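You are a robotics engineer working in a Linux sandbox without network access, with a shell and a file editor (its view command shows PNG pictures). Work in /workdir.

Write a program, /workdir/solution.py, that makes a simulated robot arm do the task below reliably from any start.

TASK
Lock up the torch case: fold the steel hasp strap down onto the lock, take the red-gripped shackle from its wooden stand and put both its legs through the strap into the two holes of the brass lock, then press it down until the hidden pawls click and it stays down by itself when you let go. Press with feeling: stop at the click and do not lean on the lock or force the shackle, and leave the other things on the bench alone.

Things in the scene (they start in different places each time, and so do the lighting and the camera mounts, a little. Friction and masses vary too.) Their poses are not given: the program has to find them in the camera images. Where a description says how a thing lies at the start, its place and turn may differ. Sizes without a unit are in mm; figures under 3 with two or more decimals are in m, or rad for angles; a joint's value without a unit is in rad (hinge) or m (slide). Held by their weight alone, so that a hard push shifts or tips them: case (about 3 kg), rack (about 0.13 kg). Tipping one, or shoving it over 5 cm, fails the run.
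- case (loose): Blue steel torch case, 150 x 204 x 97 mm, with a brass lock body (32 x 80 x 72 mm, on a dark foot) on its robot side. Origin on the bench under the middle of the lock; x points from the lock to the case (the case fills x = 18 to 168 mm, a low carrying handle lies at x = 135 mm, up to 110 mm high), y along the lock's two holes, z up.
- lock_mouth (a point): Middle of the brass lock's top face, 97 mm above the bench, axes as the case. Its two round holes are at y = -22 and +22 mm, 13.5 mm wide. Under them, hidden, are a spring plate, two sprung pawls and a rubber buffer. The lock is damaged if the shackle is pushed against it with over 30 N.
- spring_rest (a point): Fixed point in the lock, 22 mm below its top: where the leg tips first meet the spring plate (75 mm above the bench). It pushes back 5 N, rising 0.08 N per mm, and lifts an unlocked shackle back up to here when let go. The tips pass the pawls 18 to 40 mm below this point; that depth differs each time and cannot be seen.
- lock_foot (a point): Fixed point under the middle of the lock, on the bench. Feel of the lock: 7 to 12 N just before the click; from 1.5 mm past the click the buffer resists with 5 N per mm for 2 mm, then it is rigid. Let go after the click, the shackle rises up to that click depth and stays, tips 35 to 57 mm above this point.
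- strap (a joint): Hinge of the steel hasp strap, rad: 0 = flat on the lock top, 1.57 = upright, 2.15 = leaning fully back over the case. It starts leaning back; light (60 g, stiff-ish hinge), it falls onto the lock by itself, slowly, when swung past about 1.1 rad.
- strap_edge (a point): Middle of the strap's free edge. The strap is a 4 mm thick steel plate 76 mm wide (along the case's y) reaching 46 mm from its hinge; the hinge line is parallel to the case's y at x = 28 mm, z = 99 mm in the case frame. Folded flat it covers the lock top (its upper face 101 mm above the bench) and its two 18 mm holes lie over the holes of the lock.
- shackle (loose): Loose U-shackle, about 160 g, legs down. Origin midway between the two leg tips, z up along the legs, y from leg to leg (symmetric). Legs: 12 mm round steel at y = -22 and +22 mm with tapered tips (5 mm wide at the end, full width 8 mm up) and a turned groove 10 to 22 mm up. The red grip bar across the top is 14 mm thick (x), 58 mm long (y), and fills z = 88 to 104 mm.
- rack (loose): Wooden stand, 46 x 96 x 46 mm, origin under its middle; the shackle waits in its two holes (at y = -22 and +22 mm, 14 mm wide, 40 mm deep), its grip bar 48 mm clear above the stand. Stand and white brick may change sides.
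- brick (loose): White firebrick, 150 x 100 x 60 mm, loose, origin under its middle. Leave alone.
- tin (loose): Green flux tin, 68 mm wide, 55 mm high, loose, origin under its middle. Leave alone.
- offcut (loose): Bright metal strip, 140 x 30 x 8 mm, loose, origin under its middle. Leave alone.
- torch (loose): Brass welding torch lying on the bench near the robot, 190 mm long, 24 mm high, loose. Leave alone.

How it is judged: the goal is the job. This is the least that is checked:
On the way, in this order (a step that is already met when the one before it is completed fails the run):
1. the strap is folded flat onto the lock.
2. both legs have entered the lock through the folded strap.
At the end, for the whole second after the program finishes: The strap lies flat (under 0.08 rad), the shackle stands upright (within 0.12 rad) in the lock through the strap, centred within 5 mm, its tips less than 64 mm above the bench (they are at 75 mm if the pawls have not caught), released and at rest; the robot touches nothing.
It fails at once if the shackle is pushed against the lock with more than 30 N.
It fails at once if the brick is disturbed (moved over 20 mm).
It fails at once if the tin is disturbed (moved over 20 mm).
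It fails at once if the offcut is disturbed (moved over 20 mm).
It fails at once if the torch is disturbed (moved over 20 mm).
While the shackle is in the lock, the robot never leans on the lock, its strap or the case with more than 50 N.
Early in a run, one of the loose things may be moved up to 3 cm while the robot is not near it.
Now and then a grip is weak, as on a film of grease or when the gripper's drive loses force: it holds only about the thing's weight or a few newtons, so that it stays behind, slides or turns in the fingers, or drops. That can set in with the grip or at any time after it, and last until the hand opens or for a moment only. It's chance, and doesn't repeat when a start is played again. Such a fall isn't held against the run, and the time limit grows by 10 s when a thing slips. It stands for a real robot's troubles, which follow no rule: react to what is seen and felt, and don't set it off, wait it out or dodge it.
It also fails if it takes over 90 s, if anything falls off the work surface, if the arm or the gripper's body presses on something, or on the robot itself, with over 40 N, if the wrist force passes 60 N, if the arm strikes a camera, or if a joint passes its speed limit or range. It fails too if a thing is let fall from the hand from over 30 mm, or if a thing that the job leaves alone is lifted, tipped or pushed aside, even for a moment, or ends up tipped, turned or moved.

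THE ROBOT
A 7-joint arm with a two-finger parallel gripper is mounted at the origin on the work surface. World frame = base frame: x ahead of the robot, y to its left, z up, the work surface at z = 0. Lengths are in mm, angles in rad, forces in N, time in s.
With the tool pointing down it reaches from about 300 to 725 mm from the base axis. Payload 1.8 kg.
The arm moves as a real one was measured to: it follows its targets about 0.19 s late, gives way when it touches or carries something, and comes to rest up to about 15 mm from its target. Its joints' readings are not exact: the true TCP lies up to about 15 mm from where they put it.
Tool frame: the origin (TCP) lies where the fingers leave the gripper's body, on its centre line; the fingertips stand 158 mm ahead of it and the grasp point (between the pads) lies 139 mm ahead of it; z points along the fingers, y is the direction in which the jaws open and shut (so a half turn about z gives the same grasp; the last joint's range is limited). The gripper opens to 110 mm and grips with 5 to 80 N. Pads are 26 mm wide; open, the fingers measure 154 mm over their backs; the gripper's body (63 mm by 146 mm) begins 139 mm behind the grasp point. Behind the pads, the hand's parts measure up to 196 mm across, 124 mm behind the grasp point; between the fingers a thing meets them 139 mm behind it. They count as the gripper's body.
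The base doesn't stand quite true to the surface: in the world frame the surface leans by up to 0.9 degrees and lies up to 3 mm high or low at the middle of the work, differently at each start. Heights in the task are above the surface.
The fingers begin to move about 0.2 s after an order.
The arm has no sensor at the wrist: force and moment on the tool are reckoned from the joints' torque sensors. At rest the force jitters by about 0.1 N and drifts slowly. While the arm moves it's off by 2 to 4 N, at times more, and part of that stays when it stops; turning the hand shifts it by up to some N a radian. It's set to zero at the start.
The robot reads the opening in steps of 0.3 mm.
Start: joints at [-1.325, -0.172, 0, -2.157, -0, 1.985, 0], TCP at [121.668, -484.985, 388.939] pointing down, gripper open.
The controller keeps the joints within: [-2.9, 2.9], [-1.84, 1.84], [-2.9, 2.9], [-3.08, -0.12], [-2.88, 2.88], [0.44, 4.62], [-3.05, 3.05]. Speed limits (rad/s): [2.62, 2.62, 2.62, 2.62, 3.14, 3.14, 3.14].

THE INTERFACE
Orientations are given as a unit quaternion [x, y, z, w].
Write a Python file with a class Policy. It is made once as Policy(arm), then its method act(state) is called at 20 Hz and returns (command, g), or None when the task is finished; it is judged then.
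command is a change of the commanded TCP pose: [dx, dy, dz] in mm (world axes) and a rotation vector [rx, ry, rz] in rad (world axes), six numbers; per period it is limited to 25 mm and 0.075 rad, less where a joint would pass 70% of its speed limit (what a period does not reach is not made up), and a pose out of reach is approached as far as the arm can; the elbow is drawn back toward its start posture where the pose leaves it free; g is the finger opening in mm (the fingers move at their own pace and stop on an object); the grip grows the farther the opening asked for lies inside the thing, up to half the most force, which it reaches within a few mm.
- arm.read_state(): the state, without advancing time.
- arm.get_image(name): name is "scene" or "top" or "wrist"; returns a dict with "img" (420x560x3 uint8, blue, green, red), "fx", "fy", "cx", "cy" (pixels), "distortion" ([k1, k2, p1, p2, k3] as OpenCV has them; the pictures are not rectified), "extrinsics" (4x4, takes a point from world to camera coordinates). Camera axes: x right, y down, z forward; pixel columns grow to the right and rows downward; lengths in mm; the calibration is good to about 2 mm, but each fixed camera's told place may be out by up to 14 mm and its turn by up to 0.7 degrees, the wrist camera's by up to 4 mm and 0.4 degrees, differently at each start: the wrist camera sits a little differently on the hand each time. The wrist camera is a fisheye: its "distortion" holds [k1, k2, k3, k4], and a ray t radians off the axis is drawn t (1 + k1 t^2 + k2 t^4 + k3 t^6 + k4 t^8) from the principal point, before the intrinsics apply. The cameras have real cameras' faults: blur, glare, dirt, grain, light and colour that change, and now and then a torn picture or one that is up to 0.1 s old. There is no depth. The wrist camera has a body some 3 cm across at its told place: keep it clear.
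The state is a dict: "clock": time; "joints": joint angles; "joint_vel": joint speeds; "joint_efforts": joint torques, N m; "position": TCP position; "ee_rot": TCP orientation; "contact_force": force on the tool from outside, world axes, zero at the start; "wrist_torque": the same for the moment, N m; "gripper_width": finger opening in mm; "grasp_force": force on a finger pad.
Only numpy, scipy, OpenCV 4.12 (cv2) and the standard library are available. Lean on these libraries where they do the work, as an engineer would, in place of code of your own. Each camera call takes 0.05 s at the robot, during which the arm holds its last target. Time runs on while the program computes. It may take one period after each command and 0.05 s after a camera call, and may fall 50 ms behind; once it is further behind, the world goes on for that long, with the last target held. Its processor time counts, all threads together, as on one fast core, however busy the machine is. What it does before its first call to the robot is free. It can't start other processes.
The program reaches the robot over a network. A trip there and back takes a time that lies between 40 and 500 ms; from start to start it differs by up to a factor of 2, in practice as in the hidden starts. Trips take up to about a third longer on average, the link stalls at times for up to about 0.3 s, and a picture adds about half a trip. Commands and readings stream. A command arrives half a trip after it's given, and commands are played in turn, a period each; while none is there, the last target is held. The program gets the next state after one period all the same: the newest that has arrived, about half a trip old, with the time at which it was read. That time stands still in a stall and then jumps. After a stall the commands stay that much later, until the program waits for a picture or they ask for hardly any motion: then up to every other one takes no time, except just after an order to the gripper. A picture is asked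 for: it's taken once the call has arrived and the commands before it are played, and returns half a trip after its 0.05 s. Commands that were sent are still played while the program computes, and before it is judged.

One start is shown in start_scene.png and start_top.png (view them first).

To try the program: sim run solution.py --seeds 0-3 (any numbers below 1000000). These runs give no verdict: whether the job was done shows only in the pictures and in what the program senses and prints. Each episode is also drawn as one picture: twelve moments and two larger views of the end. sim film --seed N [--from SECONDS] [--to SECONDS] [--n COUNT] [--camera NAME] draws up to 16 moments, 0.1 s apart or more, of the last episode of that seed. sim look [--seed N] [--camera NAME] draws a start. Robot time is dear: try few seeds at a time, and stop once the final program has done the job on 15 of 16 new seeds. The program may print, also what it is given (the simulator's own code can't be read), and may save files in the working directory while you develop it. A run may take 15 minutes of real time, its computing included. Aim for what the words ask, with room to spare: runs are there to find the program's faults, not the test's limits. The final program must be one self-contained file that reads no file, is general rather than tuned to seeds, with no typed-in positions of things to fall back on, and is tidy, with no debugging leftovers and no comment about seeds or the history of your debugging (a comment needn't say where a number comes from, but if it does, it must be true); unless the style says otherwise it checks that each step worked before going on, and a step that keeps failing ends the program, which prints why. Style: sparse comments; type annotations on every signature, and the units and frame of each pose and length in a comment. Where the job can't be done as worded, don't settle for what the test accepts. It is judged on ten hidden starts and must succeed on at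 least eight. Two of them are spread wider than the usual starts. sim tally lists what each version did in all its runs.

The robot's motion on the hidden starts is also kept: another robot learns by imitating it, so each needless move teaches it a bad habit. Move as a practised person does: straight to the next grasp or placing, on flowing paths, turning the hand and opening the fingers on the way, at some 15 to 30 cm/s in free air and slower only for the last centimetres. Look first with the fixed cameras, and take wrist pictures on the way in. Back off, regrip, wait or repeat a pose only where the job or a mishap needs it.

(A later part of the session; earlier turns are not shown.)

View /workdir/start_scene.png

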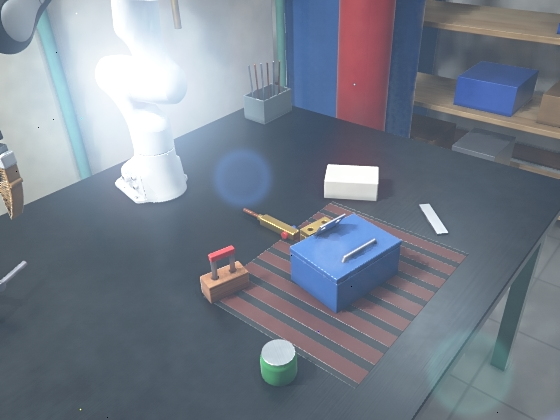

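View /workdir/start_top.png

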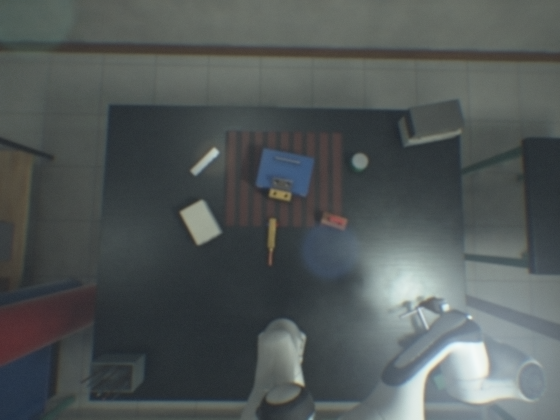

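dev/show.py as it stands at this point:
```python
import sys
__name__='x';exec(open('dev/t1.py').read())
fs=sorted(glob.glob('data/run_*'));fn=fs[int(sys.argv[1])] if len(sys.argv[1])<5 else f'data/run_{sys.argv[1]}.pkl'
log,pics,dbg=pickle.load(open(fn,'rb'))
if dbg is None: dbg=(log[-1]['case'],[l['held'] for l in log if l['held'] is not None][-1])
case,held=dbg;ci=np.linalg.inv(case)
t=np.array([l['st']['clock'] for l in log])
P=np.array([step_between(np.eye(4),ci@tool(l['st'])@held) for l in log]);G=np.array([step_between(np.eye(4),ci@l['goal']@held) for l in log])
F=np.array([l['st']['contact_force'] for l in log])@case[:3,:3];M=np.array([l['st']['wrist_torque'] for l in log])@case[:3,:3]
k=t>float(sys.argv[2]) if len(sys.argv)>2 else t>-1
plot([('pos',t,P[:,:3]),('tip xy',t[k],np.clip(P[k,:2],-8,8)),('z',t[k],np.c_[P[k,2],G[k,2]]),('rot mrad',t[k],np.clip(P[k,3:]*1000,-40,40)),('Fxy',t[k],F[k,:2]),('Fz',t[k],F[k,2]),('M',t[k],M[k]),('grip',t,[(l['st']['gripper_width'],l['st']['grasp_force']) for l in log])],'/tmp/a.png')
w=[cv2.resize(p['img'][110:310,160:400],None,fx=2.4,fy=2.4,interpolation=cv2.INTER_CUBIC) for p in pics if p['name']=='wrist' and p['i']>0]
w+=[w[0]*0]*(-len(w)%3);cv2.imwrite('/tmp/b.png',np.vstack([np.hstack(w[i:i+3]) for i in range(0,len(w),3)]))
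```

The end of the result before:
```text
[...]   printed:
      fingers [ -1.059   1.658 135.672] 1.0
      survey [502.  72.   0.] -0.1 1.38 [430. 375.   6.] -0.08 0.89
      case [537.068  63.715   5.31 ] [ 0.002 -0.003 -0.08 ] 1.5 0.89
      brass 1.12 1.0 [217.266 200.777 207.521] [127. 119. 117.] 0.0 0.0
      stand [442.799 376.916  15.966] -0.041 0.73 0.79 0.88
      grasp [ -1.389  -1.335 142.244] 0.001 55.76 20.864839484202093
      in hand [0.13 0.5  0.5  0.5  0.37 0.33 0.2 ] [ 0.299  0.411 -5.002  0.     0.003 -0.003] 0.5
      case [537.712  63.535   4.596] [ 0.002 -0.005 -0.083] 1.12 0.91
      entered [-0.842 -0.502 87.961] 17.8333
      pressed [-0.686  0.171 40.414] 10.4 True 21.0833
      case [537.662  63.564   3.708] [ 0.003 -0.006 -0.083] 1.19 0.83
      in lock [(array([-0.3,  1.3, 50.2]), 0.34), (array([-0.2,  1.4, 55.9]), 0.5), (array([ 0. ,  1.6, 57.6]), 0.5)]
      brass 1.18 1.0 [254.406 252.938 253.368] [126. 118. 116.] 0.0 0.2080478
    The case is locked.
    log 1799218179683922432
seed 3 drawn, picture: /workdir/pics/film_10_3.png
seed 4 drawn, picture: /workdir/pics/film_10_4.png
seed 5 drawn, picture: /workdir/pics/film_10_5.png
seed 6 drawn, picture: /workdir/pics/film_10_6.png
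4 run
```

```bash
cd /workdir; sim film --seed 4 --from 11.3 --to 14.3 --n 12; python3 -c "
__name__='x';exec(open('dev/t1.py').read())
log,pics,_=pickle.load(open('data/run_1799218179685360583.pkl','rb'))
for l in log:
  if 10.8<l['st']['clock']<13.3: print(round(l['st']['clock'],2),l['st']['position'],l['st']['gripper_width'],round(l['st']['grasp_force'],1),l['st']['contact_force'])
cv2.imwrite('/tmp/c.png',np.hstack([p['img'] for p in pics[-3:]]))
"; python3 dev/show.py 1799218179682233570 14; cp /tmp/b.png /tmp/b1.png; cp /tmp/a.png /tmp/a1.png;python3 dev/show.py 1799218179683922432 14; ls -t pics | head -1
```

View /tmp/c.png

View /tmp/b1.png

View /tmp/b.png

View /tmp/a1.png

```text
picture: /workdir/pics/part_0_4.png
10.82 [ 524.763 -378.363  289.436] 85.952 0.0 [ 3.525 -0.544  1.169]
10.88 [ 525.658 -379.592  281.321] 85.952 0.0 [3.569 0.591 1.385]
10.93 [ 526.305 -380.369  274.661] 85.952 0.0 [3.839 1.012 0.703]
10.98 [ 526.866 -380.932  268.488] 85.952 0.0 [4.406 0.42  1.061]
11.03 [ 527.343 -381.319  262.9  ] 85.952 0.0 [ 4.225 -0.146  1.388]
11.07 [ 527.685 -381.526  258.719] 85.952 0.0 [ 4.306 -0.075  1.066]
11.13 [ 528.071 -381.693  253.596] 85.952 0.0 [3.524 0.118 1.139]
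11.18 [ 528.272 -381.744  250.517] 85.952 0.0 [4.004 0.282 1.322]
11.23 [ 528.486 -381.748  247.155] 85.952 0.0 [3.475 0.079 1.355]
11.28 [ 528.615 -381.71   245.493] 85.952 0.0 [3.291 0.385 1.303]
11.32 [ 528.761 -381.656  244.326] 85.952 0.0 [3.32  0.272 1.208]
11.38 [ 528.911 -381.624  243.965] 85.952 0.0 [3.075 0.559 1.775]
11.43 [ 529.065 -381.623  244.017] 85.952 0.0 [3.071 0.451 2.099]
11.47 [ 529.209 -381.626  244.071] 85.952 0.0 [3.04  0.551 1.771]
11.53 [ 529.374 -381.597  244.122] 85.952 0.0 [2.88  0.451 1.561]
11.57 [ 529.544 -381.515  244.16 ] 84.32000000000001 0.0 [2.748 0.458 1.441]
11.63 [ 529.782 -381.41   244.21 ] 69.088 0.0 [2.87  0.527 1.192]
11.68 [ 530.018 -381.21   244.309] 55.76 21.5 [ 2.457 -1.069  0.201]
11.72 [ 530.15  -381.12   244.357] 55.216 40.0 [3.062 0.132 0.107]
11.78 [ 530.25  -380.991  244.352] 55.216 40.0 [3.082 0.088 0.03 ]
11.81 [ 530.276 -380.979  244.355] 55.216 40.0 [3.207 0.117 0.376]
11.88 [ 530.267 -381.028  244.35 ] 55.216 40.0 [3.016 0.19  0.307]
11.92 [ 530.251 -381.066  244.359] 55.216 40.0 [3.047 0.163 0.309]
11.97 [ 530.198 -381.142  244.372] 55.216 40.0 [ 3.211  0.225 -0.07 ]
12.03 [ 530.178 -381.196  244.495] 55.216 40.0 [ 3.09   0.302 -0.989]
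12.07 [ 530.226 -381.207  244.832] 55.216 40.0 [ 3.23   0.302 -1.234]
12.13 [ 530.377 -381.199  245.683] 55.216 40.0 [ 3.176  0.428 -1.836]
12.18 [ 530.555 -381.17   247.091] 55.216 40.0 [ 3.697  0.841 -2.966]
12.23 [ 530.751 -381.152  249.412] 55.216 40.0 [ 3.587  1.04  -3.646]
12.28 [ 531.007 -381.227  252.808] 55.216 40.0 [ 4.233  0.168 -3.804]
12.33 [ 531.298 -381.392  257.272] 55.216 40.0 [ 4.253  0.479 -2.729]
12.37 [ 531.481 -381.499  260.754] 55.216 40.0 [ 4.365  0.809 -2.398]
12.43 [ 531.824 -381.714  268.693] 55.216 40.0 [ 3.777  0.253 -2.997]
12.48 [ 531.94  -381.812  275.196] 55.216 40.0 [ 4.085  0.451 -3.637]
12.53 [ 532.022 -381.855  280.824] 55.216 40.0 [ 4.654  0.402 -3.343]
12.58 [ 532.183 -381.871  288.924] 55.216 40.0 [ 3.702  0.208 -3.33 ]
12.63 [ 532.241 -381.823  295.892] 55.216 40.0 [ 4.087  0.53  -2.149]
12.68 [ 532.208 -381.73   302.843] 55.216 40.0 [ 4.381 -0.117 -2.351]
12.72 [ 532.121 -381.632  308.621] 55.216 40.0 [ 4.363 -0.308 -2.269]
12.78 [ 531.921 -381.505  316.775] 55.216 40.0 [ 4.136 -1.139 -2.162]
12.81 [ 531.823 -381.447  320.301] 54.4 36.7 [ 4.223 -1.242 -2.635]
12.88 [ 531.527 -381.345  329.704] 55.76 12.6 [ 3.62  -0.16  -2.807]
12.93 [ 531.313 -381.267  336.604] 55.76 11.7 [ 3.205 -0.519 -1.65 ]
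12.97 [ 531.1   -381.075  343.058] 54.944 11.4 [ 3.6   -0.964 -1.314]
13.03 [ 530.977 -380.508  348.935] 50.592 0.0 [ 3.584 -1.313 -0.614]
13.08 [ 531.01  -378.808  355.019] 48.688 0.0 [ 3.388 -1.24  -0.238]
13.13 [ 531.209 -376.081  359.521] 48.144 0.0 [ 3.119 -1.372 -0.449]
13.18 [ 531.785 -372.955  363.061] 48.144 0.0 [ 3.202 -1.464 -0.081]
13.22 [ 533.054 -368.118  367.097] 48.144 0.0 [ 3.406 -2.307  0.349]
13.28 [ 535.262 -360.785  371.315] 48.144 0.0 [ 3.866 -1.441  0.922]
part_0_4.png
```

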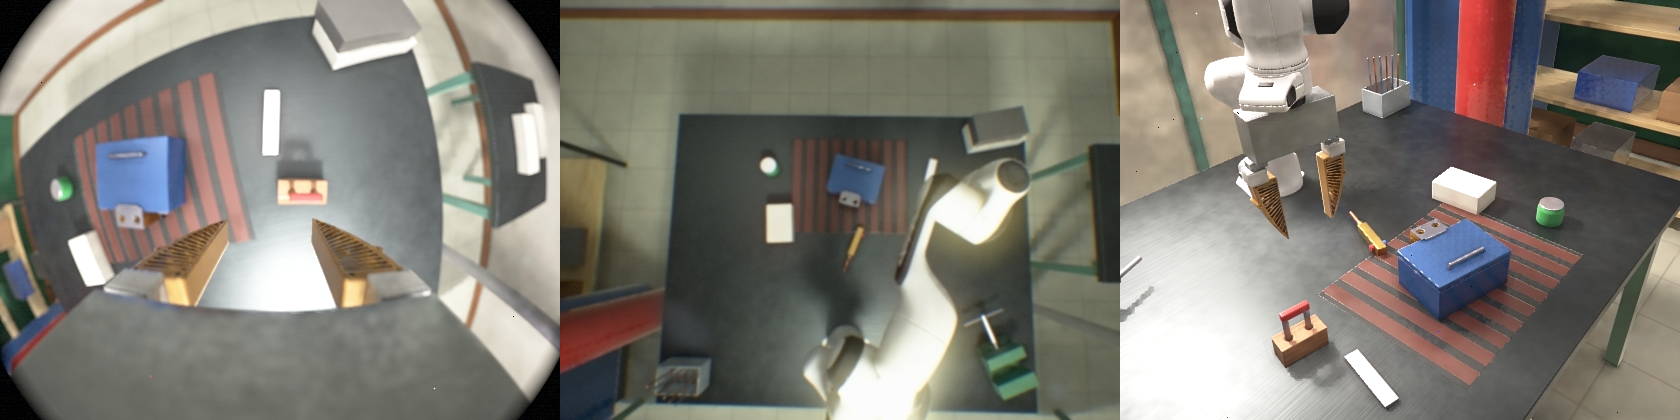

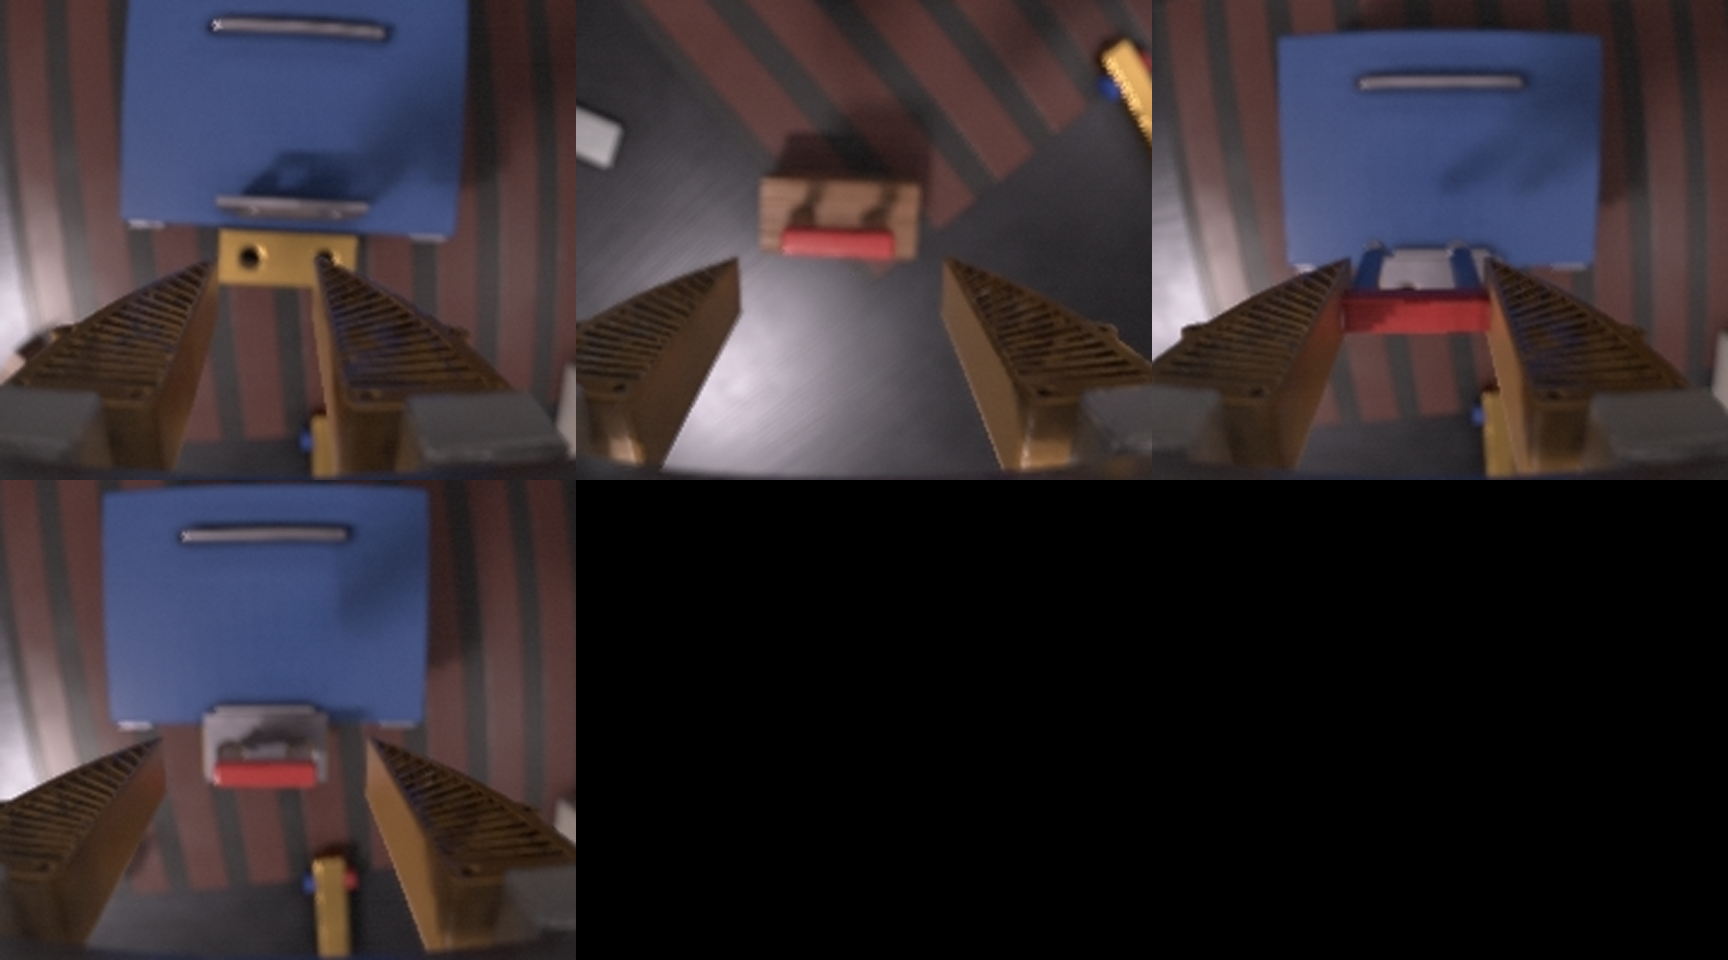

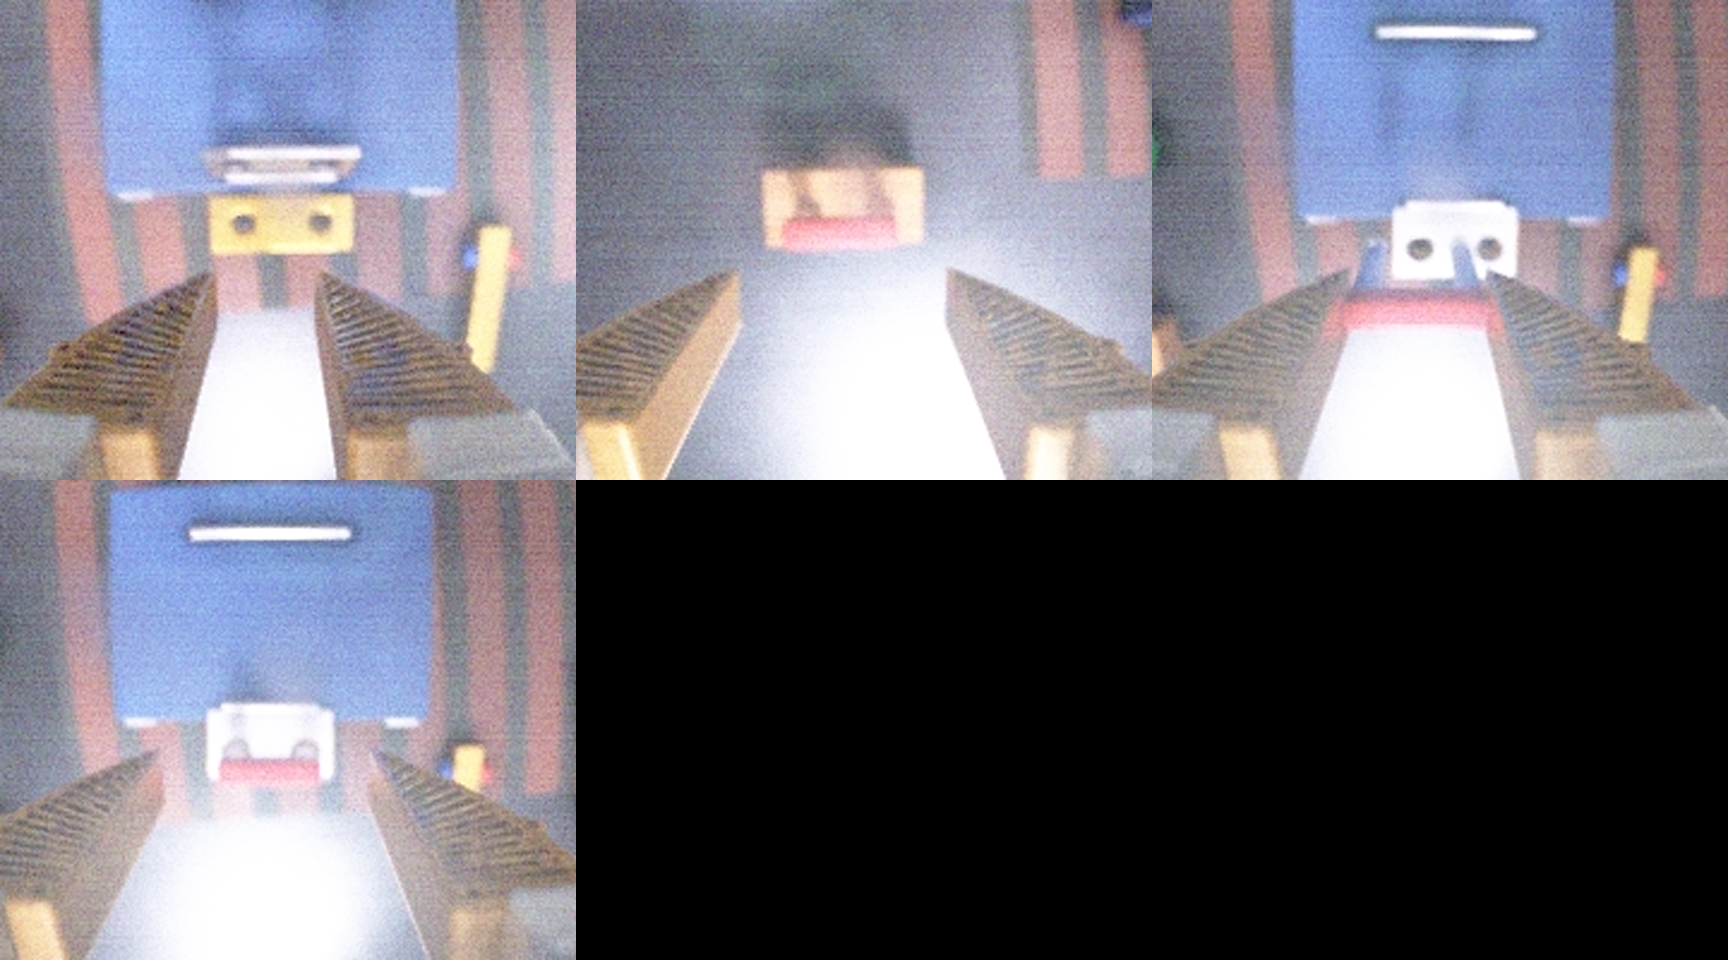

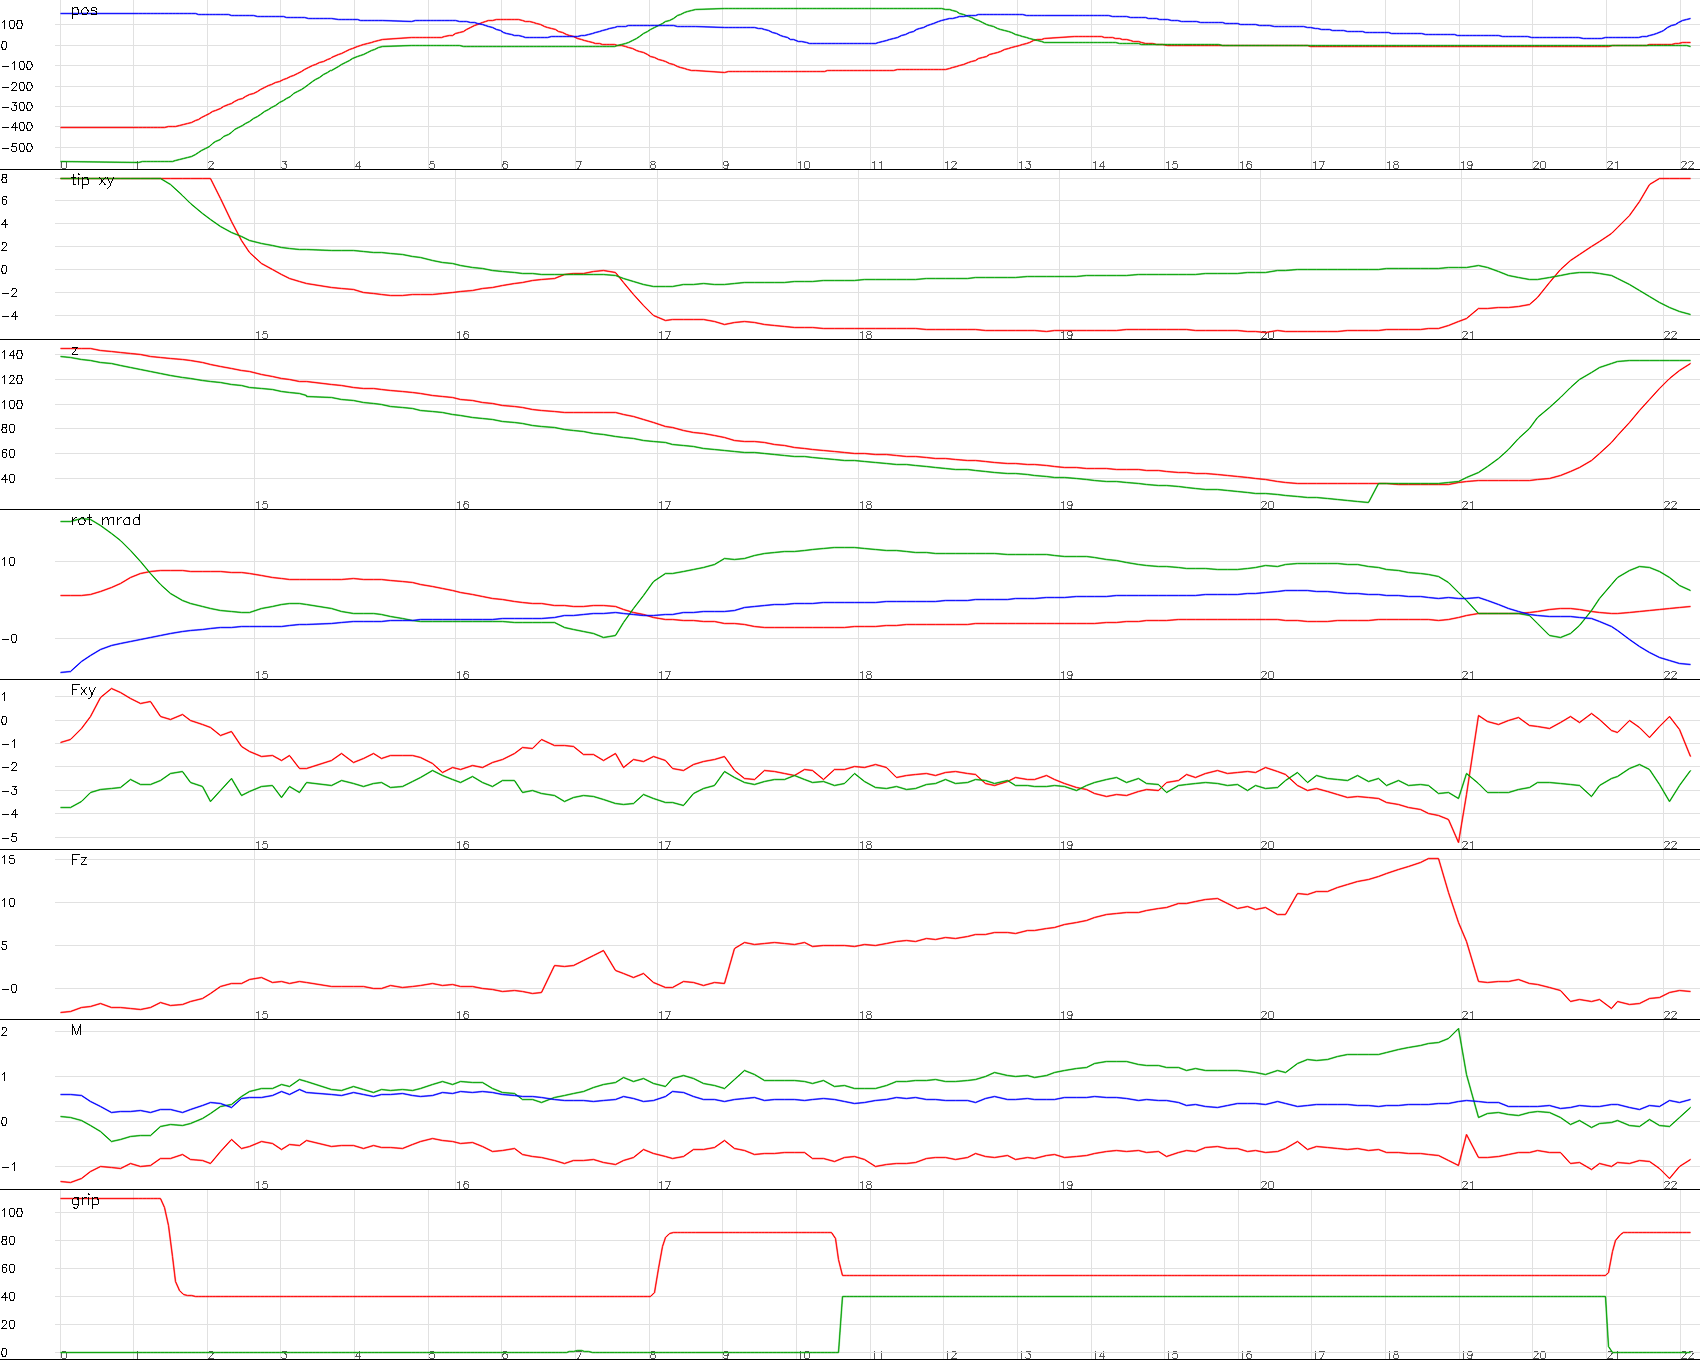

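```bash
cd /workdir; cat > dev/ev.py <<'E'
__name__='x';exec(open('dev/t1.py').read())
import io,contextlib,sys
class A:
    def __init__(s,st): s.st=st
    def read_state(s): return s.st
    def get_image(s,n): s.st=s.p['st'];return s.p
def load(fn):
    log,pics,dbg=pickle.load(open(fn,'rb'));w=[p for p in pics if p['name']=='wrist']
    a=A(log[0]['st']);h=Hand(a);a.p=w[0];h.calibrate()
    def look(p): a.p=p;return h.look()
    case0,held0=dbg if dbg else (log[w[3]['i']+1]['case'],log[w[3]['i']+1]['held'])
    ig=next(i for i,l in enumerate(log) if l['st']['grasp_force']>15)
    z=np.array([(inv(case0)@tool(l['st'])@held0)[2,3] for l in log]);F=np.array([l['st']['contact_force'][2] for l in log])
    i0=next(i for i in range(w[3]['i'],len(log)) if z[i]<83);i1=next(i for i in range(i0,len(log)) if F[i]>min(F[i0:i+1])+2)
    return dict(log=log,w=w,h=h,look=look,case0=case0,held0=held0,Tg=tool(log[ig]['st']),Tin=tool(log[i0]['st']),Tsp=tool(log[i1-1]['st']),zend=z[i0:].min()-z[i1-1]+74.5+1.5)
def pipeline(r):
    h=r['h'];look=r['look'];w=r['w']
    c=r['case0'].copy();c[:3,:3]=pose(rotvec=(0,0,yaw_of(c)))[:3,:3];c[2,3]=0
    c=find_case(h.mask(look(w[1])[0]),c,75,False)
    g=r['Tg']@r['held0'];g[2,3]=c[2,3]+6;g=leaning_like(g,c);vs=h.mask(look(w[2])[0])
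    sh=find_in_stand(vs,g)
    held=inv(r['Tg'])@sh;bar=apply(held,BAR_MIDDLE)*(1,0,1);hg=pose(bar,(0,np.arctan2(-held[0,2],-held[2,2]),0))@pose(BAR_MIDDLE,(np.pi,0,0))
    v,tcp=look(w[3]);hh=inv(tcp)@find_in_hand(v,tcp@hg);h.mask(v).hide(apply(tcp@hh,corners((-8,-30,88),(8,30,104))))
    for y in (-LEG_Y,LEG_Y): v.hide(apply(tcp@hh,corners((-8,y-8,0),(8,y+8,90))))
    c2=find_case(v,c,48,True)
    ve=h.mask(look(w[-1])[0]);c3=find_case(ve,c2,24,True);s=find_in_lock(ve,c3)
    err=lambda H:np.r_[(inv(c2)@r['Tin']@H)[:2,3],(inv(c2)@r['Tsp']@H)[2,3]-75]
    ims=[]
    for vv,T in ((vs,sh),(v,tcp@hh),(ve,s if s is not None else c3@pose((0,0,50)))):
        e=vv.eye_in(T);vv.clear[:]=1;ims.append(draw(vv,[(T,np.r_[bar_edges(e) if 'bar_edges' in globals() else box_edges(BAR_MIDDLE,BAR_HALF,e,3),leg_edges(e)],(0,255,0))],vv.project(apply(T,[(0,0,60)]))[0],(42,28),7))
    return np.r_[err(hg),err(hh),(inv(c3)@s)[2,3]-r['zend'] if s is not None else np.nan],np.hstack(ims)
if len(sys.argv)>1: exec(sys.argv[1])
R=[];I=[]
for fn in sorted(glob.glob('data/run_*'))[1:]:
    buf=io.StringIO()
    try:
        with contextlib.redirect_stdout(buf): e,im=pipeline(load(fn))
    except Exception as ex: print(fn[-10:],'skip',repr(ex)[:50]);continue
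    R.append(e);I.append(im);print(fn[-10:],e.round(1))
    if 'V' in globals(): print(buf.getvalue())
print('grasp-only xyz | hover xyz | final z\nmean',np.nanmean(R,0).round(2),'\nsd',np.nanstd(R,0).round(2))
for k in range(0,len(I),5): cv2.imwrite(f'/tmp/e{k//5}.png',np.vstack(I[k:k+5]))
E
python3 dev/ev.py
```

View /tmp/e0.png

```text
965890.pkl [-1.1  0.4  2.5 -1.9  0.4  1.6 14.4]
636206.pkl [-4.2  1.  -0.7 -5.3  1.9  1.1  7.7]
215601.pkl [-2.   0.9  2.1 -2.1  0.4 -1.1  9.1]
233570.pkl [-1.4 -0.5 -3.  -4.1 -1.  -2.7  8.8]
922432.pkl [-1.6 -0.9  4.7 -1.  -0.5 -0.3 14.8]
360583.pkl skip IndexError('list index out of range')
grasp-only xyz | hover xyz | final z
mean [-2.06  0.18  1.13 -2.87  0.24 -0.27 10.98] 
sd [1.13 0.76 2.68 1.59 1.01 1.55 3.02]
```

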